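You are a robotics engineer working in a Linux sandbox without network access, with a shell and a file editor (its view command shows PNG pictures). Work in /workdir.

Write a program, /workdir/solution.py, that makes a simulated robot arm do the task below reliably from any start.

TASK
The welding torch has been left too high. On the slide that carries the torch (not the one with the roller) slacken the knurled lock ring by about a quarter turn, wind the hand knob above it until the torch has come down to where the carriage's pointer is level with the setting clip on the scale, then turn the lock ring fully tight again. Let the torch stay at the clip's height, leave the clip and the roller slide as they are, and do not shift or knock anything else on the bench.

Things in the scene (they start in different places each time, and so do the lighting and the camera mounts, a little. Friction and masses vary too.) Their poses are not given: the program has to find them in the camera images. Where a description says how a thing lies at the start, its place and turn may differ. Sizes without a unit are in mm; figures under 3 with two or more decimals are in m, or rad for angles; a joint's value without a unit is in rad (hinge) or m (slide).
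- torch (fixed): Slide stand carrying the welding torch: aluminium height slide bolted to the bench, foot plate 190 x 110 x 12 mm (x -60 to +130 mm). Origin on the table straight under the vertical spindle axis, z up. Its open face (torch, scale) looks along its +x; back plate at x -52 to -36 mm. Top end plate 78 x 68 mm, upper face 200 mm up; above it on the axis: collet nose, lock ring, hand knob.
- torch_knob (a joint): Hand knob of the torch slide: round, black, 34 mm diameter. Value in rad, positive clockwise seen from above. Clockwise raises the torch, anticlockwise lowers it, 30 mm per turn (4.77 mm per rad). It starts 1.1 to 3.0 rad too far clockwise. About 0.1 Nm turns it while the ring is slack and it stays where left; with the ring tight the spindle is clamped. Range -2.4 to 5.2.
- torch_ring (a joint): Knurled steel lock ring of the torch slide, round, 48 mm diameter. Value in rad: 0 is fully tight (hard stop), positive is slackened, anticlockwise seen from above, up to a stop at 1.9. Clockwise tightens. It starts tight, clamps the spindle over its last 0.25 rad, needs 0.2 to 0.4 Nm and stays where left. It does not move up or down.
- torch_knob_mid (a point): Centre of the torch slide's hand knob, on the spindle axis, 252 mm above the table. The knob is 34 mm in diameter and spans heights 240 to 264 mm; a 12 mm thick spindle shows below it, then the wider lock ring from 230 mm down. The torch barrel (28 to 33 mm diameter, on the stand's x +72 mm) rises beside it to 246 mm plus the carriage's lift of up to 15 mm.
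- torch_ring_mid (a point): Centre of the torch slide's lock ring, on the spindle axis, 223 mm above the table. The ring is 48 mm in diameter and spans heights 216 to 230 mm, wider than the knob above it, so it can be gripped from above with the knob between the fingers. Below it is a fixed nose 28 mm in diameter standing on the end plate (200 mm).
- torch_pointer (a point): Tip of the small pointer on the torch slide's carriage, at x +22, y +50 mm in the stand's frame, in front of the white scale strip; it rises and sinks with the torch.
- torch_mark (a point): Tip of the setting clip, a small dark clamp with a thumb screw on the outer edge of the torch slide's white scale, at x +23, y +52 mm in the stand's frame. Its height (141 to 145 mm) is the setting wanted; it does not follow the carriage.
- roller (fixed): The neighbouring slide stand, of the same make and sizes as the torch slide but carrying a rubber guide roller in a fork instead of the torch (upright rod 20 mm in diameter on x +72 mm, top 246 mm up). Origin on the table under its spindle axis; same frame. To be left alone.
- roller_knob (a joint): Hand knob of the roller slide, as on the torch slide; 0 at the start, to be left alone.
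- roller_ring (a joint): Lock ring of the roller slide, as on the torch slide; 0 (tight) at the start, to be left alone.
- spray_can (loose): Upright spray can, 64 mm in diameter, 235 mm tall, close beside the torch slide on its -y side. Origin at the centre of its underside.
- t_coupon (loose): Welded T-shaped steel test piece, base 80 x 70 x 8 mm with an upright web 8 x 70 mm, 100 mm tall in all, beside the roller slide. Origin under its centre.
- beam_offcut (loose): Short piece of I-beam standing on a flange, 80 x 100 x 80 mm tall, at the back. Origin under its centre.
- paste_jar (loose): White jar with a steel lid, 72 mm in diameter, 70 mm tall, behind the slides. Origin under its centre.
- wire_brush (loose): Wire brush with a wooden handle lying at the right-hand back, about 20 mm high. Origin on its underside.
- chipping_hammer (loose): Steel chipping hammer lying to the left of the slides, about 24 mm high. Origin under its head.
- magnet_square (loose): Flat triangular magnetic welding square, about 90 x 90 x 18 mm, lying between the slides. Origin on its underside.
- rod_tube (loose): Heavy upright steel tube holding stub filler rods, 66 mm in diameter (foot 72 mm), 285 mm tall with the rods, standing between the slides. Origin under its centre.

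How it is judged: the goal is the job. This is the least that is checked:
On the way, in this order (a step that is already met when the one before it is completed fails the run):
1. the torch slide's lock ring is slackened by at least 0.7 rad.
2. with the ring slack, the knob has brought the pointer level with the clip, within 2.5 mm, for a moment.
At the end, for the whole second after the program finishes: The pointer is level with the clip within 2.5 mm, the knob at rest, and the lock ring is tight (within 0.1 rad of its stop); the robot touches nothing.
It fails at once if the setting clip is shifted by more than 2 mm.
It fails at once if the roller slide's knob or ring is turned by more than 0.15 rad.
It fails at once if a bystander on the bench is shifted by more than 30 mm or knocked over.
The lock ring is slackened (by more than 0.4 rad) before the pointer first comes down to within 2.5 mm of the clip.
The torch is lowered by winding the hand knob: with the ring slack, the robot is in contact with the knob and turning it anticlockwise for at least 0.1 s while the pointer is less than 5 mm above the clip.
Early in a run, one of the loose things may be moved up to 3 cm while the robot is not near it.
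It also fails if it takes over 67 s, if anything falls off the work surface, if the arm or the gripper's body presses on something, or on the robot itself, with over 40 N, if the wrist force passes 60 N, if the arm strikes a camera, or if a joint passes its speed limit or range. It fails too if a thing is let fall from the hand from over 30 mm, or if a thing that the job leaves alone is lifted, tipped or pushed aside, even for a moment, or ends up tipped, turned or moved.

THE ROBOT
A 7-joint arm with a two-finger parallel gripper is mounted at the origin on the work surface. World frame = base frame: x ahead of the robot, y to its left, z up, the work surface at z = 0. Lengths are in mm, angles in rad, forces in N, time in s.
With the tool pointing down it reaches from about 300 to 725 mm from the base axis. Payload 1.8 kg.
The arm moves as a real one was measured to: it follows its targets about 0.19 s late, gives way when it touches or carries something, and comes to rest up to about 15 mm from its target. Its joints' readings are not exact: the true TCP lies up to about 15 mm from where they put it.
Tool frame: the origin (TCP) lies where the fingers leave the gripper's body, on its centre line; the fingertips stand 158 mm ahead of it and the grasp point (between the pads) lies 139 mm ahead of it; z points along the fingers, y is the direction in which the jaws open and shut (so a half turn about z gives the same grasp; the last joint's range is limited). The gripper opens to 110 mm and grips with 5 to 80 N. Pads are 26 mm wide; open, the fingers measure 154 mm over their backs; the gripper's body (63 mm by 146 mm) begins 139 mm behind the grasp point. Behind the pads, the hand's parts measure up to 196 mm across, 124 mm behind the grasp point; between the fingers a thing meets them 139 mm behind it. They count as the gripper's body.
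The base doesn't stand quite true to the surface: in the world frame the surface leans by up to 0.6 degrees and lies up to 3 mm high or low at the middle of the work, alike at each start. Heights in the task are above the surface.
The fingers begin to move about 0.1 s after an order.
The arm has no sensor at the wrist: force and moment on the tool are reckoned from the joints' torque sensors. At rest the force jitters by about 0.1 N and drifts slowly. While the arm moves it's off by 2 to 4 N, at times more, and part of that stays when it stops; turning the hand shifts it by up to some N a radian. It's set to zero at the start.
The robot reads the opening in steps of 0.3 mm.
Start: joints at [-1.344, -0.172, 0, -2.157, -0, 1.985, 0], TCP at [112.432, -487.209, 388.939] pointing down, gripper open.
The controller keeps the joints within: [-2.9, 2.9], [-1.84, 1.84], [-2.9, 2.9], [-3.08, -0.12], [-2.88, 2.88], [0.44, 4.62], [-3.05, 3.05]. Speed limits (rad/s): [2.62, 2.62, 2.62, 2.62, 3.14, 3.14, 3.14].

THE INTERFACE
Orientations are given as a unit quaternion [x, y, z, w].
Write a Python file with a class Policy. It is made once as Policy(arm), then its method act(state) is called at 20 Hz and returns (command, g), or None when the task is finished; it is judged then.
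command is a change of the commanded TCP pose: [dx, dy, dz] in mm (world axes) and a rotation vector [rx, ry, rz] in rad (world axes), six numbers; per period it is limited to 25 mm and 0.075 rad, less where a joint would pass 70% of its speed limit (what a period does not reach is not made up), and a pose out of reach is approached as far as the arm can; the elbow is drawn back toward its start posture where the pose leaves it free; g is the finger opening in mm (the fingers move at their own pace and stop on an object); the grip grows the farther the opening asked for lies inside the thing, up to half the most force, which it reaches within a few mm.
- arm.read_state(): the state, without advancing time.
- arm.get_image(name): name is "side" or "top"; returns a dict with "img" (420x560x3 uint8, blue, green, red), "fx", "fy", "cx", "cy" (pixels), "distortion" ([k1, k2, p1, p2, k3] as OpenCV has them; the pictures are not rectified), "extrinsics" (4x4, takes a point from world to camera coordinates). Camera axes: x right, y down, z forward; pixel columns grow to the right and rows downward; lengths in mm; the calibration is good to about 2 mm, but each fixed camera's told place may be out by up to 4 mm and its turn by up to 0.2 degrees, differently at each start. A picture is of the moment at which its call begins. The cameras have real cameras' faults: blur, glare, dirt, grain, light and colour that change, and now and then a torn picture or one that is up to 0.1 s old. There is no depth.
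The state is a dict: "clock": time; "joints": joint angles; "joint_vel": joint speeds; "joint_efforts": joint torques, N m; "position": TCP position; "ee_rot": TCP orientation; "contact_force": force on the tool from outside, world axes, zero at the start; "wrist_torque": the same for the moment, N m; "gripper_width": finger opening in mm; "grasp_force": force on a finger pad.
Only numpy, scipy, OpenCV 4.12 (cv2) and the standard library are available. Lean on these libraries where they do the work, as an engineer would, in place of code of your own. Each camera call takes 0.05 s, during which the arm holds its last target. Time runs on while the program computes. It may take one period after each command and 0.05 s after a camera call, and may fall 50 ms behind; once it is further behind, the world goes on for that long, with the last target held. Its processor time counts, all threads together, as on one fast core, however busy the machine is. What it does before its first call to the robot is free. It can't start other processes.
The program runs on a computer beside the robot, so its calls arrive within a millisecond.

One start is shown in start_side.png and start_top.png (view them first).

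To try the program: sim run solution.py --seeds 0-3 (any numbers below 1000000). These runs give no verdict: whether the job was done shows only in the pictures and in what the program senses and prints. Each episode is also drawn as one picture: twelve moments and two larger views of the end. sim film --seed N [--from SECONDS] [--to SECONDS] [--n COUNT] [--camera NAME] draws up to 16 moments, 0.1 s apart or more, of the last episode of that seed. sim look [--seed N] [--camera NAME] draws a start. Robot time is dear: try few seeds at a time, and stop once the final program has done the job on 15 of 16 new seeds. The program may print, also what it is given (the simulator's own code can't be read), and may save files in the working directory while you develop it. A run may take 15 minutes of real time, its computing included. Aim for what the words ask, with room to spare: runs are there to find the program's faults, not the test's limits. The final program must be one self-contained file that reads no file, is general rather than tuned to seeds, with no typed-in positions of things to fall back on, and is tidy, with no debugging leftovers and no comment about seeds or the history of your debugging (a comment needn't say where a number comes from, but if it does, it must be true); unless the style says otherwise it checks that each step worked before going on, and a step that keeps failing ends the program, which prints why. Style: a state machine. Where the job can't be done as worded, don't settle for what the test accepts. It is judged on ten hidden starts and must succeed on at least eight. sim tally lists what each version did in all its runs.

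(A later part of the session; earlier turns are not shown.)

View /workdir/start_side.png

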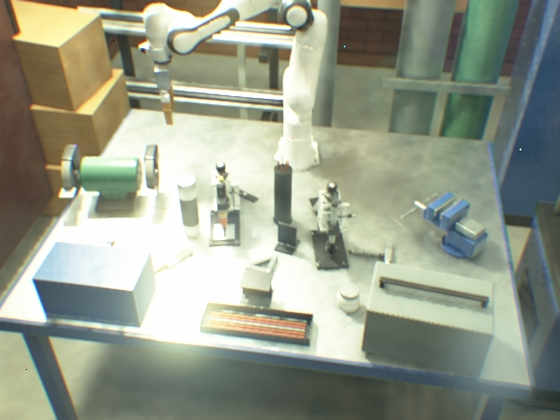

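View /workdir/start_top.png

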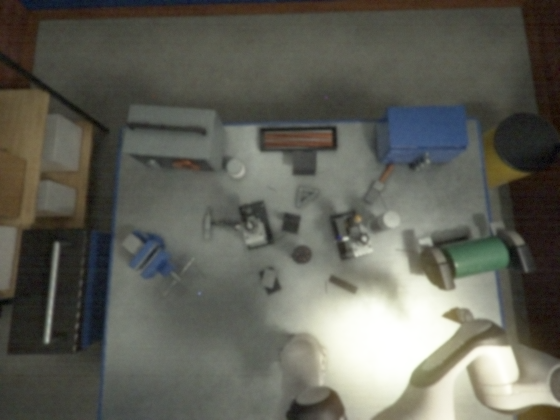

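```bash
cd /workdir; cat > exp1.py <<'E'
import numpy as np, pickle, sys
from scipy.spatial.transform import Rotation as Rot
import cv2
from scipy import ndimage
E
sed -n '/^def proj/,/^def grid/p' dev.py | sed '$d' >> exp1.py; sed -n '/^def rotz/,/^if __name/p' vis.py | sed '$d' >> exp1.py; cat >> exp1.py <<'E'
def yaw_of(q):
    x=Rot.from_quat(q).apply([1,0,0]); return np.arctan2(x[1],x[0])
class Policy:
    def __init__(s,arm):
        s.arm=arm; s.gen=s.run(); s.log=[]; s.tag=''; s.g=110; s.imgs={}
    def act(s,st):
        s.st=st
        if not s.log: s.p=st['position'].copy(); s.yaw=yaw_of(st['ee_rot'])
        p,y=s.p.copy(),s.yaw
        try: next(s.gen)
        except StopIteration:
            pickle.dump((s.log,s.imgs),open('/workdir/data/exp1.pkl','wb')); return None
        s.log.append(dict(st,tag=s.tag,cmd=s.p.copy(),cyaw=s.yaw,g=s.g))
        return np.r_[s.p-p,0,0,s.yaw-y],s.g
    def move(s,p,yaw,T,polar=False):
        p0,y0=s.p.copy(),s.yaw; n=int(T*20); p=np.array(p,float)
        for i in range(1,n+1):
            t=i/n; u=t*t*(3-2*t)
            s.p=p0+u*(p-p0); s.yaw=y0+u*(yaw-y0)
            if polar:
                a0,a1=np.arctan2(p0[1],p0[0]),np.arctan2(p[1],p[0]); r=np.hypot(*p0[:2])*(1-u)+u*np.hypot(*p[:2]); a=a0+u*(a1-a0)
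                s.p[:2]=r*np.cos(a),r*np.sin(a)
            yield
    def wait(s,T):
        for i in range(int(T*20)): yield
    def run(s):
        fr={c:[s.arm.get_image(c) for i in range(3)] for c in('side','top')}
        a,t=[np.mean([f['img'] for f in fr[c]],0).astype(np.float32) for c in('side','top')]
        cs,ct=fr['side'][0],fr['top'][0]
        c=torch_cands(cs,a,ct,t)[0]; pose=yaw_search(cs,a,*c[:2])[1]; print(pose)
        yield
        s.tag='up'; yield from s.move([*s.p[:2],495],s.yaw,.8)
        s.g=0; s.tag='travel'; yield from s.move([*pose[:2],495],pose[2]-.785,2.5,True)
        s.tag='wait'; yield from s.wait(1)
        s.tag='down'; yield from s.move([*pose[:2],455],s.yaw,.6); yield from s.wait(.6)
        s.tag='corr'; e=np.r_[pose[:2],455]-s.st['position']; yield from s.move(s.p+e,s.yaw,.3); yield from s.wait(.8)
        s.imgs['hover']=s.arm.get_image('side')
        s.tag='touch'; f0=s.st['contact_force'].copy()
        for i in range(90):
            s.p[2]-=.75; yield
            if s.st['contact_force'][2]-f0[2]>9: break
        s.tag='hold'; yield from s.wait(.6); z=s.st['position'][2]
        s.imgs['touch']=s.arm.get_image('side')
        s.tag='lift'; yield from s.move(s.p+[0,0,15],s.yaw,.4); s.g=76; yield from s.wait(1.2)
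        s.tag='toknob'; yield from s.move(s.p+[0,0,z-22-s.st['position'][2]],s.yaw,.8); yield from s.wait(.7)
        for k in range(3):
            s.tag='close%d'%k; f0=s.st['contact_force'].copy()
            while s.g>26:
                s.g-=1; yield
                if np.linalg.norm(s.st['contact_force']-f0)>15: break
            yield from s.wait(.6)
            s.tag='admit'
            for i in range(30):
                d=np.array([np.sin(s.yaw),-np.cos(s.yaw),0]); s.p+=d*np.clip(.06*(s.st['contact_force']-f0)@d,-1,1); s.g=max(s.g-.5,26); yield
            s.tag='open'; s.g=64; yield from s.wait(.8)
            if k<2: s.tag='turn'; yield from s.move(s.p,s.yaw+1.57*(1-2*k),1.7); yield from s.wait(.7)
        s.tag='away'; yield from s.move(s.p+[0,0,70],s.yaw,.8); yield from s.wait(.5)
E
sim run exp1.py --seeds 3; cat > showlog.py <<'E'
import pickle,sys,numpy as np
from scipy.spatial.transform import Rotation as Rot
np.set_printoptions(precision=1,suppress=True,linewidth=200,floatmode='fixed')
log=pickle.load(open(sys.argv[1],'rb'))[0]; k=int(sys.argv[2]); t0,t1=(float(sys.argv[3]),float(sys.argv[4])) if len(sys.argv)>3 else (0,99)
f=lambda v,n=1:' '.join('%6.*f'%(n,x) for x in v)
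for l in log[::k]:
    if not t0<=l['clock']<=t1: continue
    R=Rot.from_quat(l['ee_rot']).as_matrix()
    print('%5.2f %-8s'%(l['clock'],l['tag'][:8]),f(l['position']),'|e',f(l['position']-l['cmd']),'|tip',f(R[:2,2]*158),'|y %.3f %.3f'%(l['cyaw'],np.arctan2(R[1,0],R[0,0])),'|F',f(l['contact_force']),'|Mz %.2f'%l['wrist_torque'][2],'|g %.0f %.1f %.1f'%(l['g'],l['gripper_width'],l['grasp_force']))
E
python3 showlog.py data/exp1.pkl 3
```

```text
seed 3: ran (36.05 s, 0.05 s of it while the program computed)
  peaks (forces smoothed over 0.04 s; joint_speed as a share of its limit): {'wrist_N': 10.4, 'joint_speed': 0.43}
  printed:
    [4.15230277e+02 2.59246142e+02 8.00000000e-02]
seed 3 drawn, picture: /workdir/pics/film_13_3.png
1 run
 0.00           112.5 -487.4  388.4 |e    0.0    0.0    0.0 |tip   -0.0    0.2 |y -1.344 -1.344 |F    0.0    0.0    0.0 |Mz -0.00 |g 110 110.4 0.0
 0.50 up        112.5 -487.4  388.4 |e   -0.0   -0.0   -9.8 |tip   -0.0    0.2 |y -1.344 -1.344 |F   -0.1    0.0   -0.0 |Mz 0.00 |g 110 110.2 0.0
 0.65 up        112.5 -487.6  388.9 |e    0.0   -0.2  -33.3 |tip   -0.0    0.1 |y -1.344 -1.344 |F   -0.3    0.1   -1.0 |Mz -0.00 |g 110 109.9 0.0
 0.80 up        112.8 -488.6  398.5 |e    0.3   -1.2  -53.1 |tip   -0.1    0.3 |y -1.344 -1.344 |F    0.1   -0.2   -3.8 |Mz 0.01 |g 110 109.9 0.0
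 0.95 up        112.9 -489.5  423.7 |e    0.5   -2.0  -54.7 |tip   -0.0    0.2 |y -1.344 -1.344 |F    0.1   -0.8   -4.0 |Mz -0.00 |g 110 109.9 0.0
 1.10 up        112.8 -488.8  455.7 |e    0.3   -1.4  -38.1 |tip    0.2   -0.8 |y -1.344 -1.344 |F   -0.5   -0.8   -2.4 |Mz -0.02 |g 110 109.9 0.0
 1.25 travel    112.5 -487.5  481.7 |e   -4.3   -1.1  -13.3 |tip    0.4   -1.7 |y -1.341 -1.344 |F   -0.8   -0.9   -1.6 |Mz -0.03 |g 0 109.9 0.0
 1.40 travel    112.9 -487.1  492.6 |e  -25.3   -6.6   -2.4 |tip    0.5   -2.2 |y -1.326 -1.343 |F   -0.6   -0.9   -1.8 |Mz -0.01 |g 0 84.0 0.0
 1.55 travel    121.4 -484.6  492.9 |e  -53.3  -16.6   -2.1 |tip    0.0   -1.8 |y -1.300 -1.329 |F   -3.0   -2.2   -1.6 |Mz -0.07 |g 0 23.1 0.0
 1.70 travel    148.1 -477.1  492.4 |e  -74.5  -30.6   -2.6 |tip   -0.8   -1.9 |y -1.265 -1.304 |F   -4.4   -1.3   -1.5 |Mz -0.12 |g 0 1.1 0.0
 1.85 travel    192.6 -461.1  492.0 |e  -84.8  -47.3   -3.0 |tip   -1.1   -2.0 |y -1.222 -1.271 |F   -1.5   -2.8   -1.4 |Mz -0.04 |g 0 0.5 0.0
 2.00 travel    247.4 -434.5  491.2 |e  -86.9  -66.2   -3.8 |tip   -1.1   -1.9 |y -1.173 -1.230 |F   -1.1   -2.9   -1.6 |Mz -0.04 |g 0 0.5 0.0
 2.15 travel    305.9 -396.0  489.9 |e  -81.8  -86.0   -5.1 |tip   -0.9   -1.7 |y -1.119 -1.182 |F   -1.6   -3.3   -1.1 |Mz -0.08 |g 0 0.5 0.0
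 2.30 travel    362.8 -345.8  488.3 |e  -70.4 -105.3   -6.7 |tip   -0.8   -1.4 |y -1.063 -1.130 |F   -1.5   -2.3   -1.0 |Mz -0.10 |g 0 0.5 0.0
 2.45 travel    411.8 -286.6  487.3 |e  -55.1 -123.6   -7.7 |tip   -0.6   -1.1 |y -1.005 -1.074 |F    0.2   -2.3   -3.2 |Mz -0.05 |g 0 0.5 0.0
 2.60 travel    449.7 -220.6  488.1 |e  -37.1 -138.7   -6.9 |tip   -0.4   -0.8 |y -0.948 -1.017 |F    0.3   -1.0   -1.7 |Mz -0.03 |g 0 0.5 0.0
 2.75 travel    475.7 -149.1  490.6 |e  -17.0 -147.2   -4.4 |tip   -0.2   -0.4 |y -0.894 -0.959 |F    0.3   -2.0   -2.3 |Mz -0.05 |g 0 0.5 0.0
 2.90 travel    489.3  -73.8  493.0 |e    2.8 -146.0   -2.0 |tip   -0.0    0.1 |y -0.843 -0.902 |F    1.1   -2.7   -0.9 |Mz -0.05 |g 0 0.5 0.0
 3.05 travel    489.5    2.8  493.8 |e   17.8 -133.9   -1.2 |tip   -0.2    0.3 |y -0.798 -0.848 |F    0.6   -1.1   -1.0 |Mz -0.04 |g 0 0.5 0.0
 3.20 travel    477.7   74.8  494.2 |e   25.1 -114.1   -0.8 |tip   -0.3    0.1 |y -0.760 -0.799 |F    1.0   -0.7   -1.2 |Mz -0.03 |g 0 0.5 0.0
 3.35 travel    458.2  135.1  494.6 |e   24.2  -92.2   -0.4 |tip   -0.2   -0.5 |y -0.730 -0.757 |F   -0.9   -0.3   -2.3 |Mz -0.07 |g 0 0.5 0.0
 3.50 travel    436.7  180.5  495.1 |e   16.4  -70.6    0.1 |tip    0.2   -1.2 |y -0.712 -0.724 |F    0.3   -1.2   -1.5 |Mz -0.04 |g 0 0.5 0.0
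 3.65 travel    418.7  210.9  495.4 |e    3.4  -48.4    0.4 |tip    0.7   -1.8 |y -0.705 -0.701 |F   -1.8   -1.0   -1.6 |Mz -0.09 |g 0 0.5 0.0
 3.80 wait      407.3  227.9  494.9 |e   -8.0  -31.4   -0.1 |tip    0.8   -2.1 |y -0.705 -0.689 |F   -1.4    0.4   -2.0 |Mz -0.05 |g 0 0.5 0.0
 3.95 wait      403.1  230.7  495.2 |e  -12.1  -28.5    0.2 |tip    0.3   -0.8 |y -0.705 -0.690 |F   -0.6    0.4   -2.2 |Mz -0.02 |g 0 0.5 0.0
 4.10 wait      402.4  227.6  496.2 |e  -12.9  -31.6    1.2 |tip   -0.2    0.7 |y -0.705 -0.694 |F   -1.2    0.6   -1.6 |Mz -0.02 |g 0 0.5 0.0
 4.25 wait      402.1  225.8  496.7 |e  -13.2  -33.4    1.7 |tip   -0.6    1.2 |y -0.705 -0.696 |F   -0.9    1.1   -1.8 |Mz 0.00 |g 0 0.5 0.0
 4.40 wait      401.5  225.9  496.5 |e  -13.8  -33.3    1.5 |tip   -1.0    1.2 |y -0.705 -0.696 |F   -1.2    0.6   -1.4 |Mz -0.03 |g 0 0.5 0.0
 4.55 wait      401.0  226.2  496.3 |e  -14.2  -33.0    1.3 |tip   -1.3    1.2 |y -0.705 -0.696 |F   -1.3    0.3   -1.1 |Mz -0.04 |g 0 0.5 0.0
 4.70 down      400.8  226.2  496.2 |e  -14.5  -33.1    2.0 |tip   -1.6    1.1 |y -0.705 -0.696 |F   -1.4    0.7   -0.8 |Mz -0.03 |g 0 0.5 0.0
 4.85 down      400.6  226.0  496.1 |e  -14.6  -33.3   11.4 |tip   -1.9    1.1 |y -0.705 -0.696 |F   -1.4    1.0   -0.7 |Mz -0.02 |g 0 0.5 0.0
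 5.00 down      400.3  225.8  492.8 |e  -15.0  -33.5   22.7 |tip   -2.4    1.0 |y -0.705 -0.696 |F   -2.4    0.5   -0.2 |Mz -0.06 |g 0 0.5 0.0
 5.15 down      400.8  226.0  481.9 |e  -14.4  -33.2   23.9 |tip   -2.6    1.0 |y -0.705 -0.696 |F   -1.1   -0.1   -0.1 |Mz -0.05 |g 0 0.5 0.0
 5.30 down      401.3  226.3  466.9 |e  -14.0  -33.0   11.9 |tip   -3.2    0.8 |y -0.705 -0.696 |F   -0.9    0.9   -1.2 |Mz -0.01 |g 0 0.5 0.0
 5.45 down      401.1  226.2  456.3 |e  -14.1  -33.0    1.3 |tip   -3.8    0.6 |y -0.705 -0.696 |F   -0.2   -0.1   -1.1 |Mz -0.01 |g 0 0.5 0.0
 5.60 down      400.8  226.0  454.3 |e  -14.5  -33.2   -0.7 |tip   -3.8    0.6 |y -0.705 -0.696 |F   -0.1   -0.2   -0.9 |Mz 0.00 |g 0 0.5 0.0
 5.75 down      400.5  225.9  455.3 |e  -14.7  -33.3    0.3 |tip   -3.4    0.7 |y -0.705 -0.696 |F    0.3    0.0   -1.1 |Mz 0.00 |g 0 0.5 0.0
 5.90 corr      400.2  225.8  456.2 |e  -16.1  -36.0    1.3 |tip   -3.2    0.7 |y -0.705 -0.696 |F    0.2    0.0   -1.7 |Mz 0.01 |g 0 0.5 0.0
 6.05 corr      400.1  226.0  456.6 |e  -26.3  -58.1    2.5 |tip   -3.0    0.7 |y -0.705 -0.697 |F    0.1   -0.5   -1.6 |Mz 0.02 |g 0 0.5 0.0
 6.20 corr      401.6  233.8  454.7 |e  -28.6  -58.9    0.9 |tip   -2.0    0.8 |y -0.705 -0.698 |F   -0.5   -2.0   -1.0 |Mz -0.03 |g 0 0.5 0.0
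 6.35 corr      405.7  249.6  452.3 |e  -24.5  -43.1   -1.5 |tip   -1.8    0.8 |y -0.705 -0.696 |F   -0.5   -0.3   -1.0 |Mz -0.06 |g 0 0.5 0.0
 6.50 corr      409.1  257.4  449.7 |e  -21.1  -35.3   -4.1 |tip   -2.6    0.5 |y -0.705 -0.695 |F   -0.9   -0.2   -0.3 |Mz -0.05 |g 0 0.5 0.0
 6.65 corr      411.5  257.6  449.2 |e  -18.7  -35.1   -4.6 |tip   -2.8    0.6 |y -0.705 -0.696 |F   -1.2    0.2    0.4 |Mz -0.04 |g 0 0.5 0.0
 6.80 corr      412.4  256.6  450.0 |e  -17.8  -36.1   -3.8 |tip   -2.6    0.7 |y -0.705 -0.697 |F   -1.5    0.3    0.0 |Mz -0.04 |g 0 0.5 0.0
 6.95 corr      412.4  256.6  450.6 |e  -17.8  -36.1   -3.2 |tip   -2.5    0.8 |y -0.705 -0.697 |F   -1.7    0.5   -0.4 |Mz -0.04 |g 0 0.5 0.0
 7.15 touch     412.0  256.9  451.0 |e  -18.2  -35.8   -0.6 |tip   -2.4    0.8 |y -0.705 -0.696 |F   -1.4    0.1   -0.4 |Mz -0.05 |g 0 0.5 0.0
 7.30 touch     412.1  257.0  450.6 |e  -18.2  -35.8    1.3 |tip   -2.5    0.8 |y -0.705 -0.696 |F   -1.5    0.0   -0.3 |Mz -0.04 |g 0 0.5 0.0
 7.45 touch     412.4  257.1  449.4 |e  -17.8  -35.6    2.4 |tip   -2.9    0.7 |y -0.705 -0.696 |F   -1.7    0.0    0.1 |Mz -0.06 |g 0 0.5 0.0
 7.60 touch     413.1  257.5  447.9 |e  -17.1  -35.2    3.1 |tip   -3.1    0.6 |y -0.705 -0.696 |F   -1.4   -0.5    0.3 |Mz -0.05 |g 0 0.5 0.0
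 7.75 touch     414.0  258.0  446.4 |e  -16.2  -34.7    3.8 |tip   -3.2    0.6 |y -0.705 -0.696 |F   -1.3   -0.3    0.5 |Mz -0.05 |g 0 0.5 0.0
 7.90 touch     414.8  258.6  444.9 |e  -15.4  -34.2    4.6 |tip   -3.3    0.6 |y -0.705 -0.696 |F   -1.3   -0.5    0.5 |Mz -0.05 |g 0 0.5 0.0
 8.05 touch     415.3  258.9  443.0 |e  -15.0  -33.9    4.9 |tip   -3.4    0.6 |y -0.705 -0.696 |F   -1.1   -0.4    0.7 |Mz -0.04 |g 0 0.5 0.0
 8.20 touch     415.4  258.9  440.7 |e  -14.8  -33.8    4.9 |tip   -3.4    0.6 |y -0.705 -0.696 |F   -1.1   -0.6    0.2 |Mz -0.05 |g 0 0.5 0.0
 8.35 touch     415.4  259.0  438.4 |e  -14.8  -33.8    4.9 |tip   -3.4    0.6 |y -0.705 -0.696 |F   -0.8   -0.6    0.3 |Mz -0.05 |g 0 0.5 0.0
 8.50 touch     415.4  259.0  436.2 |e  -14.8  -33.8    4.9 |tip   -3.4    0.6 |y -0.705 -0.696 |F   -1.2   -0.6   -0.1 |Mz -0.05 |g 0 0.5 0.0
 8.65 touch     415.4  259.0  434.0 |e  -14.8  -33.8    4.9 |tip   -3.4    0.6 |y -0.705 -0.696 |F   -0.7   -0.2   -0.3 |Mz -0.03 |g 0 0.5 0.0
 8.80 touch     415.4  259.0  431.7 |e  -14.8  -33.8    4.9 |tip   -3.4    0.6 |y -0.705 -0.696 |F   -1.1    0.3   -0.2 |Mz -0.02 |g 0 0.5 0.0
 8.95 touch     415.4  258.9  429.5 |e  -14.8  -33.8    4.9 |tip   -3.4    0.6 |y -0.705 -0.697 |F   -1.0    0.5   -0.3 |Mz -0.02 |g 0 0.5 0.0
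 9.10 touch     415.4  258.9  427.2 |e  -14.8  -33.8    4.9 |tip   -3.4    0.6 |y -0.705 -0.697 |F   -1.0    0.6    0.3 |Mz -0.01 |g 0 0.5 0.5
 9.25 touch     415.5  259.0  427.0 |e  -14.8  -33.8    6.9 |tip   -3.4    0.6 |y -0.705 -0.697 |F   -2.0   -0.1    2.6 |Mz -0.03 |g 0 0.5 1.3
 9.40 touch     415.5  259.0  426.8 |e  -14.8  -33.8    9.0 |tip   -3.3    0.6 |y -0.705 -0.697 |F   -2.4   -0.3    3.7 |Mz -0.02 |g 0 0.5 2.1
 9.55 touch     415.4  259.0  426.7 |e  -14.8  -33.7   11.1 |tip   -3.3    0.7 |y -0.705 -0.697 |F   -2.8   -0.5    5.3 |Mz -0.02 |g 0 0.5 2.8
 9.70 touch     415.4  259.0  426.5 |e  -14.8  -33.7   13.2 |tip   -3.3    0.7 |y -0.705 -0.697 |F   -3.4   -0.8    6.8 |Mz -0.01 |g 0 0.5 3.6
 9.85 touch     415.5  259.0  426.4 |e  -14.8  -33.7   15.4 |tip   -3.2    0.7 |y -0.705 -0.697 |F   -3.5   -0.9    8.3 |Mz -0.02 |g 0 0.5 4.3
10.00 hold      415.5  259.0  426.3 |e  -14.8  -33.7   15.2 |tip   -3.2    0.7 |y -0.705 -0.698 |F   -4.0   -1.2    9.8 |Mz -0.02 |g 0 0.5 5.0
10.15 hold      415.4  259.0  426.3 |e  -14.8  -33.8   15.2 |tip   -3.2    0.7 |y -0.705 -0.698 |F   -3.9   -1.2    9.7 |Mz -0.01 |g 0 0.5 5.0
10.30 hold      415.4  259.0  426.3 |e  -14.8  -33.8   15.2 |tip   -3.2    0.8 |y -0.705 -0.698 |F   -3.9   -1.2    9.7 |Mz -0.02 |g 0 0.5 4.9
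10.45 hold      415.4  259.0  426.3 |e  -14.8  -33.8   15.2 |tip   -3.2    0.8 |y -0.705 -0.698 |F   -3.9   -1.2    9.6 |Mz -0.02 |g 0 0.5 4.9
10.65 lift      415.4  259.0  426.3 |e  -14.8  -33.8   10.5 |tip   -3.2    0.8 |y -0.705 -0.698 |F   -4.0   -1.1    9.5 |Mz -0.02 |g 0 0.5 4.9
10.80 lift      415.4  259.0  426.5 |e  -14.8  -33.8    2.8 |tip   -3.1    0.8 |y -0.705 -0.698 |F   -3.7   -1.0    7.3 |Mz -0.01 |g 0 0.5 3.8
10.95 lift      415.3  258.9  426.8 |e  -14.9  -33.8    0.7 |tip   -3.0    0.8 |y -0.705 -0.697 |F   -3.2   -0.5    4.0 |Mz -0.02 |g 76 0.5 2.3
11.10 lift      415.3  258.9  426.9 |e  -14.9  -33.8    0.9 |tip   -3.0    0.8 |y -0.705 -0.697 |F   -1.7   -0.1    2.7 |Mz -0.02 |g 76 9.5 1.6
11.25 lift      415.6  258.6  426.8 |e  -14.6  -34.2    0.7 |tip   -2.9    0.7 |y -0.705 -0.697 |F   -1.4    0.6   -1.0 |Mz -0.02 |g 76 64.2 0.0
11.40 lift      415.5  258.8  426.7 |e  -14.7  -34.0    0.7 |tip   -3.0    0.8 |y -0.705 -0.697 |F   -1.2    0.5   -1.0 |Mz -0.03 |g 76 75.6 0.0
11.55 lift      415.4  258.9  426.7 |e  -14.9  -33.8    0.7 |tip   -3.0    0.8 |y -0.705 -0.696 |F   -1.2    0.4   -1.3 |Mz -0.03 |g 76 75.9 0.0
11.70 lift      415.4  258.9  426.7 |e  -14.9  -33.8    0.7 |tip   -3.0    0.8 |y -0.705 -0.696 |F   -1.3    0.4   -1.2 |Mz -0.03 |g 76 75.9 0.0
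11.85 lift      415.4  258.9  426.8 |e  -14.8  -33.8    0.7 |tip   -3.0    0.8 |y -0.705 -0.696 |F   -1.3    0.4   -1.3 |Mz -0.03 |g 76 75.9 0.0
12.00 lift      415.4  258.9  426.8 |e  -14.8  -33.8    0.7 |tip   -3.0    0.8 |y -0.705 -0.696 |F   -1.2    0.6   -1.2 |Mz -0.03 |g 76 75.9 0.0
12.15 toknob    415.4  258.9  426.8 |e  -14.8  -33.8    1.0 |tip   -3.0    0.8 |y -0.705 -0.696 |F   -1.3    0.5   -1.3 |Mz -0.03 |g 76 75.9 0.0
12.30 toknob    415.4  258.9  426.8 |e  -14.9  -33.8    4.3 |tip   -3.0    0.8 |y -0.705 -0.696 |F   -1.3    0.5   -1.3 |Mz -0.03 |g 76 75.9 0.0
12.45 toknob    415.3  258.9  426.0 |e  -14.9  -33.9    9.1 |tip   -3.1    0.7 |y -0.705 -0.697 |F   -1.3    0.5   -0.8 |Mz -0.03 |g 76 75.9 0.0
12.60 toknob    415.4  258.9  422.4 |e  -14.8  -33.9   11.7 |tip   -3.2    0.7 |y -0.705 -0.697 |F   -1.1    1.0   -0.7 |Mz -0.01 |g 76 75.9 0.0
12.75 toknob    415.6  259.0  416.2 |e  -14.6  -33.8   10.5 |tip   -3.3    0.6 |y -0.705 -0.697 |F   -1.5   -0.1   -0.9 |Mz -0.04 |g 76 75.9 0.0
12.90 toknob    415.8  259.0  409.7 |e  -14.5  -33.7    6.1 |tip   -3.5    0.5 |y -0.705 -0.697 |F   -1.9    0.8   -0.9 |Mz -0.05 |g 76 75.9 0.0
13.05 toknob    415.7  259.0  405.2 |e  -14.5  -33.7    1.7 |tip   -3.7    0.4 |y -0.705 -0.697 |F   -1.6    0.7   -1.5 |Mz -0.04 |g 76 75.9 0.0
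13.20 toknob    415.7  259.0  404.0 |e  -14.5  -33.7    0.5 |tip   -3.7    0.4 |y -0.705 -0.697 |F   -1.6    0.5   -1.1 |Mz -0.03 |g 76 75.9 0.0
13.35 toknob    415.8  259.1  404.1 |e  -14.5  -33.6    0.5 |tip   -3.6    0.4 |y -0.705 -0.697 |F   -1.6    0.4   -1.2 |Mz -0.05 |g 76 75.9 0.0
13.50 toknob    415.8  259.1  404.1 |e  -14.4  -33.6    0.5 |tip   -3.6    0.4 |y -0.705 -0.697 |F   -1.7    0.4   -1.4 |Mz -0.04 |g 76 75.9 0.0
13.65 close0    415.8  259.1  404.1 |e  -14.4  -33.6    0.5 |tip   -3.6    0.4 |y -0.705 -0.697 |F   -1.5    0.6   -1.4 |Mz -0.04 |g 75 75.9 0.0
13.80 close0    415.8  259.1  404.1 |e  -14.4  -33.6    0.5 |tip   -3.6    0.4 |y -0.705 -0.697 |F   -1.8    0.4   -1.4 |Mz -0.04 |g 72 75.3 0.0
13.95 close0    415.8  259.1  404.1 |e  -14.4  -33.6    0.5 |tip   -3.6    0.4 |y -0.705 -0.697 |F   -1.7    0.6   -1.3 |Mz -0.05 |g 69 72.6 0.0
14.10 close0    415.8  259.1  404.1 |e  -14.4  -33.6    0.5 |tip   -3.6    0.4 |y -0.705 -0.697 |F   -1.8    0.5   -1.2 |Mz -0.04 |g 66 69.6 0.0
14.25 close0    415.8  259.1  404.1 |e  -14.4  -33.6    0.5 |tip   -3.6    0.4 |y -0.705 -0.697 |F   -1.7    0.6   -1.3 |Mz -0.03 |g 63 66.6 0.0
14.40 close0    415.8  259.1  404.1 |e  -14.4  -33.6    0.5 |tip   -3.6    0.4 |y -0.705 -0.697 |F   -1.7    0.4   -1.4 |Mz -0.04 |g 60 63.6 0.0
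14.55 close0    415.8  259.1  404.1 |e  -14.4  -33.6    0.5 |tip   -3.6    0.4 |y -0.705 -0.697 |F   -1.7    0.5   -1.4 |Mz -0.05 |g 57 60.7 0.0
14.70 close0    415.8  259.1  404.1 |e  -14.4  -33.6    0.6 |tip   -3.6    0.4 |y -0.705 -0.697 |F   -1.8    0.6   -1.3 |Mz -0.05 |g 54 57.7 0.0
14.85 close0    415.8  259.1  404.1 |e  -14.4  -33.6    0.6 |tip   -3.6    0.4 |y -0.705 -0.697 |F   -1.9    0.6   -1.3 |Mz -0.04 |g 51 54.7 0.0
15.00 close0    415.8  259.1  404.1 |e  -14.4  -33.6    0.6 |tip   -3.6    0.4 |y -0.705 -0.697 |F   -1.8    0.6   -1.4 |Mz -0.05 |g 48 51.4 0.0
15.15 close0    415.8  259.1  404.1 |e  -14.4  -33.6    0.6 |tip   -3.6    0.4 |y -0.705 -0.697 |F   -1.7    0.6   -1.3 |Mz -0.05 |g 45 48.4 0.0
15.30 close0    415.8  259.1  404.1 |e  -14.4  -33.6    0.6 |tip   -3.6    0.4 |y -0.705 -0.697 |F   -1.7    0.5   -1.3 |Mz -0.05 |g 42 45.4 0.0
15.45 close0    415.8  259.1  404.1 |e  -14.4  -33.6    0.6 |tip   -3.6    0.4 |y -0.705 -0.697 |F   -1.8    0.6   -1.3 |Mz -0.05 |g 39 42.4 0.0
15.60 close0    415.8  259.1  404.1 |e  -14.4  -33.6    0.6 |tip   -3.6    0.4 |y -0.705 -0.697 |F   -1.7    0.7   -1.4 |Mz -0.04 |g 36 39.4 0.0
15.75 close0    415.8  259.1  404.1 |e  -14.4  -33.6    0.6 |tip   -3.6    0.4 |y -0.705 -0.697 |F   -1.7    0.5   -1.4 |Mz -0.04 |g 33 36.4 0.0
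< truncated lines 110-132 >
... -0.645 -0.697 |F   -1.5    0.1   -1.6 |Mz -0.05 |g 64 63.9 0.0
19.35 turn      415.8  259.3  403.6 |e  -13.3  -32.1    0.0 |tip   -3.2    0.1 |y -0.533 -0.684 |F   -1.6    0.1   -1.1 |Mz -0.06 |g 64 63.9 0.0
19.50 turn      415.3  260.2  403.6 |e  -13.8  -31.3    0.0 |tip   -3.0   -0.1 |y -0.377 -0.613 |F   -1.3   -0.9   -1.8 |Mz -0.06 |g 64 63.9 0.0
19.65 turn      415.2  260.2  403.6 |e  -13.9  -31.2    0.0 |tip   -3.0   -0.1 |y -0.192 -0.488 |F   -0.8   -1.1   -1.1 |Mz -0.07 |g 64 63.9 0.0
19.80 turn      415.4  259.9  403.6 |e  -13.7  -31.5    0.0 |tip   -3.0   -0.1 |y 0.011 -0.326 |F   -1.2   -0.1   -1.3 |Mz -0.04 |g 64 63.9 0.0
19.95 turn      415.5  259.7  403.5 |e  -13.6  -31.7   -0.0 |tip   -3.0   -0.1 |y 0.218 -0.137 |F   -1.3    1.4   -0.3 |Mz 0.03 |g 64 63.9 0.0
20.10 turn      415.6  259.7  403.5 |e  -13.5  -31.7   -0.1 |tip   -3.0   -0.2 |y 0.416 0.065 |F   -2.0   -0.4   -1.4 |Mz -0.03 |g 64 63.9 0.0
20.25 turn      415.6  259.7  403.4 |e  -13.5  -31.7   -0.1 |tip   -3.1   -0.1 |y 0.593 0.266 |F   -3.1   -1.6   -0.9 |Mz -0.06 |g 64 63.9 0.0
20.40 turn      415.6  259.7  403.4 |e  -13.5  -31.7   -0.2 |tip   -3.1   -0.1 |y 0.736 0.454 |F   -3.1   -0.2   -1.2 |Mz 0.02 |g 64 63.9 0.0
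20.55 turn      415.6  259.7  403.3 |e  -13.5  -31.7   -0.3 |tip   -3.1   -0.1 |y 0.830 0.616 |F   -2.2   -0.9   -1.5 |Mz 0.01 |g 64 63.9 0.0
20.70 turn      415.6  259.7  403.3 |e  -13.5  -31.7   -0.3 |tip   -3.2   -0.1 |y 0.865 0.739 |F   -2.5   -1.1   -0.8 |Mz 0.02 |g 64 63.9 0.0
20.85 turn      415.6  259.7  403.3 |e  -13.5  -31.7   -0.3 |tip   -3.2   -0.1 |y 0.865 0.810 |F   -2.5   -1.5   -1.3 |Mz 0.01 |g 64 63.9 0.0
21.00 turn      415.6  259.7  403.2 |e  -13.5  -31.7   -0.3 |tip   -3.2   -0.1 |y 0.865 0.835 |F   -2.0   -1.2   -1.3 |Mz 0.01 |g 64 63.9 0.0
21.15 turn      415.6  259.7  403.3 |e  -13.5  -31.7   -0.3 |tip   -3.2   -0.1 |y 0.865 0.842 |F   -2.1   -1.3   -1.3 |Mz 0.02 |g 64 63.9 0.0
21.30 turn      415.6  259.7  403.3 |e  -13.5  -31.7   -0.3 |tip   -3.2   -0.1 |y 0.865 0.844 |F   -2.2   -1.4   -1.1 |Mz 0.01 |g 64 63.9 0.0
21.45 close1    415.6  259.7  403.3 |e  -13.5  -31.7   -0.3 |tip   -3.2   -0.1 |y 0.865 0.845 |F   -2.1   -1.4   -1.0 |Mz 0.01 |g 63 63.9 0.0
21.60 close1    415.6  259.7  403.3 |e  -13.5  -31.7   -0.3 |tip   -3.2   -0.1 |y 0.865 0.845 |F   -2.2   -1.3   -1.1 |Mz 0.01 |g 60 63.4 0.0
21.75 close1    415.5  259.8  403.3 |e  -13.6  -31.6   -0.3 |tip   -3.2   -0.1 |y 0.865 0.845 |F   -2.1   -1.4   -1.0 |Mz 0.00 |g 57 60.7 0.0
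21.90 close1    415.3  260.2  403.3 |e  -13.8  -31.2   -0.3 |tip   -3.1   -0.1 |y 0.865 0.846 |F   -1.8   -1.4   -1.0 |Mz 0.00 |g 54 57.7 0.0
22.05 close1    415.7  259.8  403.3 |e  -13.4  -31.7   -0.2 |tip   -3.0   -0.2 |y 0.865 0.846 |F   -1.2   -1.6   -1.7 |Mz 0.02 |g 51 54.7 0.4
22.20 close1    416.5  258.8  403.4 |e  -12.6  -32.6   -0.2 |tip   -2.8   -0.1 |y 0.865 0.845 |F   -1.2   -1.7   -2.2 |Mz 0.05 |g 48 51.7 0.8
22.35 close1    417.3  257.9  403.3 |e  -11.8  -33.5   -0.3 |tip   -2.5   -0.2 |y 0.865 0.845 |F   -0.9   -1.6   -1.9 |Mz 0.06 |g 45 48.7 0.9
22.50 close1    418.1  257.1  403.2 |e  -11.0  -34.4   -0.3 |tip   -2.2   -0.3 |y 0.865 0.844 |F   -0.7   -1.8   -2.3 |Mz 0.08 |g 42 45.7 1.2
22.65 close1    418.8  256.3  403.2 |e  -10.3  -35.2   -0.4 |tip   -1.9   -0.4 |y 0.865 0.844 |F   -0.5   -2.3   -2.3 |Mz 0.08 |g 39 42.7 1.4
22.80 close1    419.6  255.5  403.1 |e   -9.5  -35.9   -0.4 |tip   -1.6   -0.6 |y 0.865 0.844 |F    0.1   -2.0   -2.6 |Mz 0.10 |g 36 39.7 1.7
22.95 close1    420.3  254.7  403.1 |e   -8.8  -36.7   -0.5 |tip   -1.2   -0.7 |y 0.865 0.844 |F    0.9   -2.1   -2.5 |Mz 0.09 |g 33 36.4 1.9
23.10 close1    421.1  253.9  403.1 |e   -8.0  -37.5   -0.5 |tip   -0.9   -0.9 |y 0.865 0.843 |F    1.4   -2.5   -2.8 |Mz 0.09 |g 30 33.5 2.1
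23.25 close1    421.3  253.7  403.0 |e   -7.8  -37.7   -0.5 |tip   -0.8   -1.0 |y 0.865 0.844 |F    1.4   -2.2   -2.9 |Mz 0.09 |g 27 31.0 37.4
23.40 close1    421.3  253.7  403.0 |e   -7.8  -37.7   -0.5 |tip   -0.7   -1.0 |y 0.865 0.844 |F    1.6   -2.3   -2.9 |Mz 0.09 |g 26 31.0 40.0
23.55 close1    421.2  253.8  403.0 |e   -7.9  -37.6   -0.5 |tip   -0.7   -1.1 |y 0.865 0.844 |F    1.7   -2.1   -2.9 |Mz 0.08 |g 26 31.0 40.0
23.70 close1    421.2  253.8  403.0 |e   -7.9  -37.6   -0.5 |tip   -0.7   -1.1 |y 0.865 0.844 |F    1.5   -2.0   -2.9 |Mz 0.08 |g 26 31.0 40.0
23.85 close1    421.2  253.9  403.0 |e   -7.9  -37.6   -0.5 |tip   -0.6   -1.2 |y 0.865 0.844 |F    1.4   -2.1   -2.8 |Mz 0.08 |g 26 31.0 40.0
24.00 admit     421.1  253.9  403.0 |e   -8.2  -37.3   -0.5 |tip   -0.6   -1.2 |y 0.865 0.844 |F    1.4   -2.0   -2.8 |Mz 0.08 |g 26 31.0 40.0
24.15 admit     421.1  253.9  403.0 |e   -8.6  -36.9   -0.5 |tip   -0.6   -1.3 |y 0.865 0.844 |F    1.2   -1.7   -2.8 |Mz 0.07 |g 26 31.0 40.0
24.30 admit     421.1  253.9  403.0 |e   -9.0  -36.6   -0.5 |tip   -0.6   -1.3 |y 0.865 0.844 |F    0.9   -1.4   -2.6 |Mz 0.07 |g 26 31.0 40.0
24.45 admit     421.1  254.0  403.0 |e   -9.3  -36.3   -0.5 |tip   -0.5   -1.3 |y 0.865 0.844 |F    0.9   -1.3   -2.8 |Mz 0.05 |g 26 31.0 40.0
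24.60 admit     421.1  254.0  403.0 |e   -9.6  -36.1   -0.5 |tip   -0.5   -1.4 |y 0.865 0.844 |F    0.8   -1.1   -2.6 |Mz 0.04 |g 26 31.0 40.0
24.75 admit     421.1  254.0  403.0 |e   -9.9  -35.9   -0.5 |tip   -0.5   -1.4 |y 0.865 0.845 |F    0.6   -0.8   -2.5 |Mz 0.05 |g 26 31.0 40.0
24.90 admit     421.1  254.0  403.0 |e  -10.1  -35.7   -0.5 |tip   -0.5   -1.4 |y 0.865 0.845 |F    0.5   -0.7   -2.5 |Mz 0.03 |g 26 31.0 40.0
25.05 admit     421.1  254.0  403.0 |e  -10.3  -35.5   -0.5 |tip   -0.5   -1.5 |y 0.865 0.845 |F    0.3   -0.5   -2.6 |Mz 0.03 |g 26 31.0 40.0
25.20 admit     421.1  254.0  403.0 |e  -10.4  -35.3   -0.5 |tip   -0.4   -1.5 |y 0.865 0.845 |F    0.2   -0.3   -2.5 |Mz 0.02 |g 26 31.0 40.0
25.35 admit     421.1  254.1  403.0 |e  -10.6  -35.2   -0.5 |tip   -0.4   -1.5 |y 0.865 0.845 |F    0.2   -0.2   -2.5 |Mz 0.02 |g 26 31.0 40.0
25.50 open      421.1  254.1  403.0 |e  -10.7  -35.1   -0.5 |tip   -0.4   -1.6 |y 0.865 0.845 |F    0.0   -0.2   -2.5 |Mz 0.01 |g 64 31.0 40.0
25.65 open      420.6  254.8  403.0 |e  -11.1  -34.5   -0.5 |tip   -0.4   -1.6 |y 0.865 0.847 |F   -2.1   -0.2   -0.9 |Mz 0.04 |g 64 54.7 0.0
25.80 open      419.6  256.4  403.0 |e  -12.1  -32.8   -0.5 |tip   -0.3   -1.7 |y 0.865 0.851 |F   -1.7   -1.0   -0.8 |Mz -0.00 |g 64 63.6 0.0
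25.95 open      419.4  256.8  403.0 |e  -12.3  -32.4   -0.5 |tip   -0.3   -1.8 |y 0.865 0.852 |F   -1.3   -1.2   -0.7 |Mz -0.01 |g 64 63.9 0.0
26.10 open      419.4  256.7  403.1 |e  -12.3  -32.5   -0.5 |tip   -0.3   -1.8 |y 0.865 0.852 |F   -1.3   -1.2   -0.8 |Mz -0.01 |g 64 63.9 0.0
26.25 turn      419.5  256.6  403.1 |e  -12.2  -32.6   -0.5 |tip   -0.3   -1.8 |y 0.861 0.851 |F   -1.5   -1.1   -0.7 |Mz -0.00 |g 64 63.9 0.0
26.40 turn      419.5  256.6  403.1 |e  -12.2  -32.6   -0.5 |tip   -0.3   -1.8 |y 0.805 0.851 |F   -1.5   -1.0   -0.7 |Mz -0.00 |g 64 63.9 0.0
26.55 turn      420.0  255.7  403.1 |e  -11.7  -33.5   -0.5 |tip   -0.2   -1.8 |y 0.693 0.839 |F   -1.4   -0.7   -1.0 |Mz 0.02 |g 64 63.9 0.0
26.70 turn      420.7  254.7  403.1 |e  -11.0  -34.6   -0.5 |tip   -0.1   -2.0 |y 0.537 0.767 |F   -2.0   -0.6   -1.2 |Mz 0.03 |g 64 63.9 0.0
26.85 turn      420.8  254.4  403.1 |e  -10.9  -34.8   -0.5 |tip    0.0   -2.2 |y 0.352 0.644 |F   -2.1   -0.9   -1.5 |Mz 0.01 |g 64 63.9 0.0
27.00 turn      420.7  254.6  403.1 |e  -11.0  -34.6   -0.5 |tip    0.1   -2.4 |y 0.149 0.481 |F   -1.6   -0.5   -1.5 |Mz 0.01 |g 64 63.9 0.0
27.15 turn      420.6  254.8  403.1 |e  -11.1  -34.5   -0.5 |tip    0.1   -2.4 |y -0.058 0.292 |F   -1.4   -1.2   -1.5 |Mz -0.04 |g 64 63.9 0.0
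27.30 turn      420.6  254.8  403.0 |e  -11.1  -34.5   -0.5 |tip    0.1   -2.5 |y -0.256 0.091 |F   -2.7   -1.2   -2.2 |Mz -0.06 |g 64 63.9 0.0
27.45 turn      420.6  254.7  403.0 |e  -11.1  -34.5   -0.6 |tip    0.1   -2.5 |y -0.433 -0.111 |F   -3.3   -0.3   -2.5 |Mz -0.05 |g 64 63.9 0.0
27.60 turn      420.6  254.8  402.9 |e  -11.1  -34.4   -0.6 |tip    0.1   -2.5 |y -0.576 -0.299 |F   -2.1   -0.3   -2.8 |Mz -0.05 |g 64 63.9 0.0
27.75 turn      420.6  254.8  402.9 |e  -11.1  -34.4   -0.7 |tip    0.1   -2.5 |y -0.670 -0.461 |F   -1.6   -0.8   -2.5 |Mz -0.06 |g 64 63.9 0.0
27.90 turn      420.6  254.8  402.8 |e  -11.1  -34.4   -0.7 |tip    0.1   -2.6 |y -0.705 -0.584 |F   -1.5   -1.7   -1.5 |Mz -0.10 |g 64 63.9 0.0
28.05 turn      420.6  254.8  402.8 |e  -11.1  -34.4   -0.7 |tip    0.1   -2.6 |y -0.705 -0.655 |F   -2.0   -1.4   -1.4 |Mz -0.10 |g 64 63.9 0.0
28.20 turn      420.6  254.8  402.8 |e  -11.1  -34.4   -0.7 |tip    0.1   -2.6 |y -0.705 -0.679 |F   -1.8   -1.4   -1.4 |Mz -0.10 |g 64 63.9 0.0
28.35 turn      420.6  254.8  402.8 |e  -11.1  -34.4   -0.7 |tip    0.1   -2.6 |y -0.705 -0.686 |F   -1.5   -1.5   -1.5 |Mz -0.09 |g 64 63.9 0.0
28.50 turn      420.6  254.8  402.8 |e  -11.1  -34.4   -0.7 |tip    0.1   -2.6 |y -0.705 -0.688 |F   -1.5   -1.3   -1.6 |Mz -0.09 |g 64 63.9 0.0
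28.65 close2    420.6  254.8  402.8 |e  -11.1  -34.4   -0.7 |tip    0.1   -2.6 |y -0.705 -0.689 |F   -1.5   -1.4   -1.7 |Mz -0.08 |g 63 63.9 0.0
28.80 close2    420.6  254.8  402.8 |e  -11.1  -34.4   -0.7 |tip    0.1   -2.6 |y -0.705 -0.689 |F   -1.5   -1.3   -1.5 |Mz -0.08 |g 60 63.4 0.0
28.95 close2    420.6  254.8  402.8 |e  -11.1  -34.4   -0.7 |tip    0.1   -2.6 |y -0.705 -0.690 |F   -1.4   -1.4   -1.5 |Mz -0.08 |g 57 60.7 0.0
29.10 close2    420.7  254.6  402.8 |e  -11.0  -34.6   -0.7 |tip    0.1   -2.6 |y -0.705 -0.690 |F   -1.5   -1.1   -1.6 |Mz -0.08 |g 54 57.7 0.0
29.25 close2    420.9  254.3  402.8 |e  -10.8  -35.0   -0.7 |tip    0.1   -2.5 |y -0.705 -0.691 |F   -1.7   -0.8   -1.8 |Mz -0.08 |g 51 54.7 0.0
29.40 close2    421.0  254.1  402.8 |e  -10.7  -35.1   -0.7 |tip    0.0   -2.5 |y -0.705 -0.691 |F   -1.7   -0.8   -1.5 |Mz -0.08 |g 48 51.4 0.0
29.55 close2    421.0  254.2  402.9 |e  -10.8  -35.0   -0.7 |tip    0.0   -2.4 |y -0.705 -0.691 |F   -1.4   -1.1   -1.7 |Mz -0.07 |g 45 48.4 0.0
29.70 close2    420.9  254.3  402.9 |e  -10.8  -34.9   -0.7 |tip   -0.0   -2.3 |y -0.705 -0.691 |F   -1.2   -1.0   -1.5 |Mz -0.07 |g 42 45.4 0.0
29.85 close2    420.9  254.4  402.9 |e  -10.9  -34.8   -0.7 |tip   -0.1   -2.2 |y -0.705 -0.691 |F   -1.2   -0.9   -1.3 |Mz -0.07 |g 39 42.4 0.0
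30.00 close2    420.8  254.4  402.9 |e  -10.9  -34.8   -0.6 |tip   -0.1   -2.2 |y -0.705 -0.691 |F   -1.1   -1.2   -1.3 |Mz -0.06 |g 36 39.4 0.0
30.15 close2    420.8  254.5  402.9 |e  -10.9  -34.7   -0.6 |tip   -0.1   -2.1 |y -0.705 -0.691 |F   -1.2   -1.1   -1.2 |Mz -0.07 |g 33 36.4 0.0
30.30 close2    421.0  254.9  403.1 |e  -10.7  -34.3   -0.5 |tip    0.1   -1.9 |y -0.705 -0.691 |F    0.9   -0.0   -2.9 |Mz -0.09 |g 30 33.5 1.4
30.45 close2    421.1  255.0  403.0 |e  -10.7  -34.2   -0.5 |tip    0.1   -1.8 |y -0.705 -0.692 |F    0.6   -0.9   -2.7 |Mz -0.08 |g 27 31.0 37.7
30.60 close2    421.1  254.9  403.1 |e  -10.6  -34.3   -0.5 |tip    0.1   -1.7 |y -0.705 -0.692 |F    0.4   -0.7   -3.0 |Mz -0.07 |g 26 31.0 40.0
30.75 close2    421.1  254.9  403.1 |e  -10.6  -34.3   -0.5 |tip    0.0   -1.7 |y -0.705 -0.692 |F    0.6   -0.6   -3.3 |Mz -0.07 |g 26 31.0 40.0
30.90 close2    421.2  254.9  403.1 |e  -10.6  -34.3   -0.5 |tip    0.0   -1.6 |y -0.705 -0.692 |F    0.6   -0.6   -3.2 |Mz -0.08 |g 26 31.0 40.0
31.05 close2    421.2  254.8  403.1 |e  -10.5  -34.4   -0.5 |tip   -0.0   -1.6 |y -0.705 -0.692 |F    0.7   -0.7   -3.2 |Mz -0.07 |g 26 31.0 40.0
31.20 admit     421.2  254.8  403.1 |e  -10.7  -34.6   -0.5 |tip   -0.0   -1.5 |y -0.705 -0.692 |F    0.8   -0.6   -3.2 |Mz -0.07 |g 26 31.0 40.0
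31.35 admit     421.2  254.8  403.1 |e  -10.9  -34.9   -0.5 |tip   -0.1   -1.5 |y -0.705 -0.692 |F    0.6   -0.8   -3.2 |Mz -0.07 |g 26 31.0 40.0
31.50 admit     421.2  254.7  403.0 |e  -11.1  -35.2   -0.5 |tip   -0.1   -1.5 |y -0.705 -0.692 |F    0.8   -0.8   -3.0 |Mz -0.06 |g 26 31.0 40.0
31.65 admit     421.3  254.7  403.0 |e  -11.3  -35.5   -0.5 |tip   -0.1   -1.4 |y -0.705 -0.692 |F    0.7   -0.9   -2.9 |Mz -0.06 |g 26 31.0 40.0
31.80 admit     421.3  254.7  403.0 |e  -11.5  -35.7   -0.5 |tip   -0.1   -1.4 |y -0.705 -0.692 |F    0.8   -1.1   -2.8 |Mz -0.06 |g 26 31.0 40.0
31.95 admit     421.3  254.6  403.0 |e  -11.6  -36.0   -0.5 |tip   -0.2   -1.4 |y -0.705 -0.692 |F    0.9   -1.1   -2.6 |Mz -0.05 |g 26 31.0 40.0
32.10 admit     421.3  254.6  403.0 |e  -11.8  -36.2   -0.5 |tip   -0.2   -1.3 |y -0.705 -0.692 |F    0.7   -1.3   -2.6 |Mz -0.05 |g 26 31.0 40.0
32.25 admit     421.3  254.6  403.0 |e  -12.0  -36.5   -0.5 |tip   -0.2   -1.3 |y -0.705 -0.692 |F    0.8   -1.3   -2.6 |Mz -0.04 |g 26 31.0 40.0
32.40 admit     421.3  254.6  403.0 |e  -12.1  -36.7   -0.5 |tip   -0.2   -1.3 |y -0.705 -0.693 |F    0.7   -1.5   -2.4 |Mz -0.05 |g 26 31.0 40.0
32.55 admit     421.3  254.6  403.0 |e  -12.3  -36.9   -0.5 |tip   -0.2   -1.2 |y -0.705 -0.693 |F    0.7   -1.6   -2.4 |Mz -0.04 |g 26 31.0 40.0
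32.70 open      421.4  254.5  403.0 |e  -12.3  -37.0   -0.5 |tip   -0.2   -1.2 |y -0.705 -0.693 |F    0.6   -1.7   -2.2 |Mz -0.04 |g 64 31.0 40.0
32.85 open      421.2  254.9  403.0 |e  -12.5  -36.7   -0.6 |tip   -0.3   -1.2 |y -0.705 -0.693 |F   -0.9   -1.8   -1.7 |Mz -0.07 |g 64 54.7 0.0
33.00 open      420.5  256.0  403.0 |e  -13.2  -35.6   -0.6 |tip   -0.3   -1.2 |y -0.705 -0.692 |F   -0.4   -1.7   -1.1 |Mz -0.05 |g 64 63.6 0.0
33.15 open      420.3  256.3  403.0 |e  -13.4  -35.2   -0.6 |tip   -0.3   -1.2 |y -0.705 -0.692 |F   -0.3   -1.6   -1.0 |Mz -0.04 |g 64 63.9 0.0
33.30 open      420.4  256.2  403.0 |e  -13.3  -35.3   -0.6 |tip   -0.3   -1.2 |y -0.705 -0.693 |F   -0.2   -1.2   -1.2 |Mz -0.04 |g 64 63.9 0.0
33.45 away      420.4  256.1  403.0 |e  -13.2  -35.4   -1.4 |tip   -0.3   -1.1 |y -0.705 -0.693 |F   -0.3   -1.5   -1.1 |Mz -0.06 |g 64 63.9 0.0
33.60 away      420.4  256.1  403.0 |e  -13.2  -35.4  -11.5 |tip   -0.3   -1.1 |y -0.705 -0.693 |F   -0.4   -1.5   -1.2 |Mz -0.05 |g 64 63.9 0.0
33.75 away      420.8  256.4  404.0 |e  -12.9  -35.1  -28.1 |tip   -0.1   -1.0 |y -0.705 -0.693 |F   -0.7   -1.6   -2.3 |Mz -0.06 |g 64 63.9 0.0
33.90 away      422.0  257.3  412.9 |e  -11.6  -34.2  -38.6 |tip    0.1   -0.8 |y -0.705 -0.693 |F   -1.0   -0.5   -3.2 |Mz -0.05 |g 64 63.9 0.0
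34.05 away      422.8  257.8  430.9 |e  -10.9  -33.7  -36.2 |tip    0.3   -0.7 |y -0.705 -0.693 |F   -0.8   -0.3   -3.4 |Mz -0.04 |g 64 63.9 0.0
34.20 away      422.6  257.7  451.2 |e  -11.0  -33.8  -22.4 |tip    0.9   -0.4 |y -0.705 -0.693 |F   -0.2   -0.2   -2.0 |Mz -0.01 |g 64 63.9 0.0
34.35 away      422.3  257.4  465.6 |e  -11.4  -34.1   -8.0 |tip    1.4   -0.1 |y -0.705 -0.693 |F    0.3    0.7   -1.8 |Mz 0.03 |g 64 63.9 0.0
34.50 away      422.2  257.4  469.6 |e  -11.4  -34.1   -3.9 |tip    1.4    0.0 |y -0.705 -0.693 |F   -0.3    0.7   -2.6 |Mz 0.01 |g 64 63.9 0.0
34.65 away      422.0  257.2  469.5 |e  -11.7  -34.3   -4.1 |tip    1.2   -0.1 |y -0.705 -0.693 |F   -0.1    0.9   -2.9 |Mz 0.03 |g 64 63.9 0.0
```

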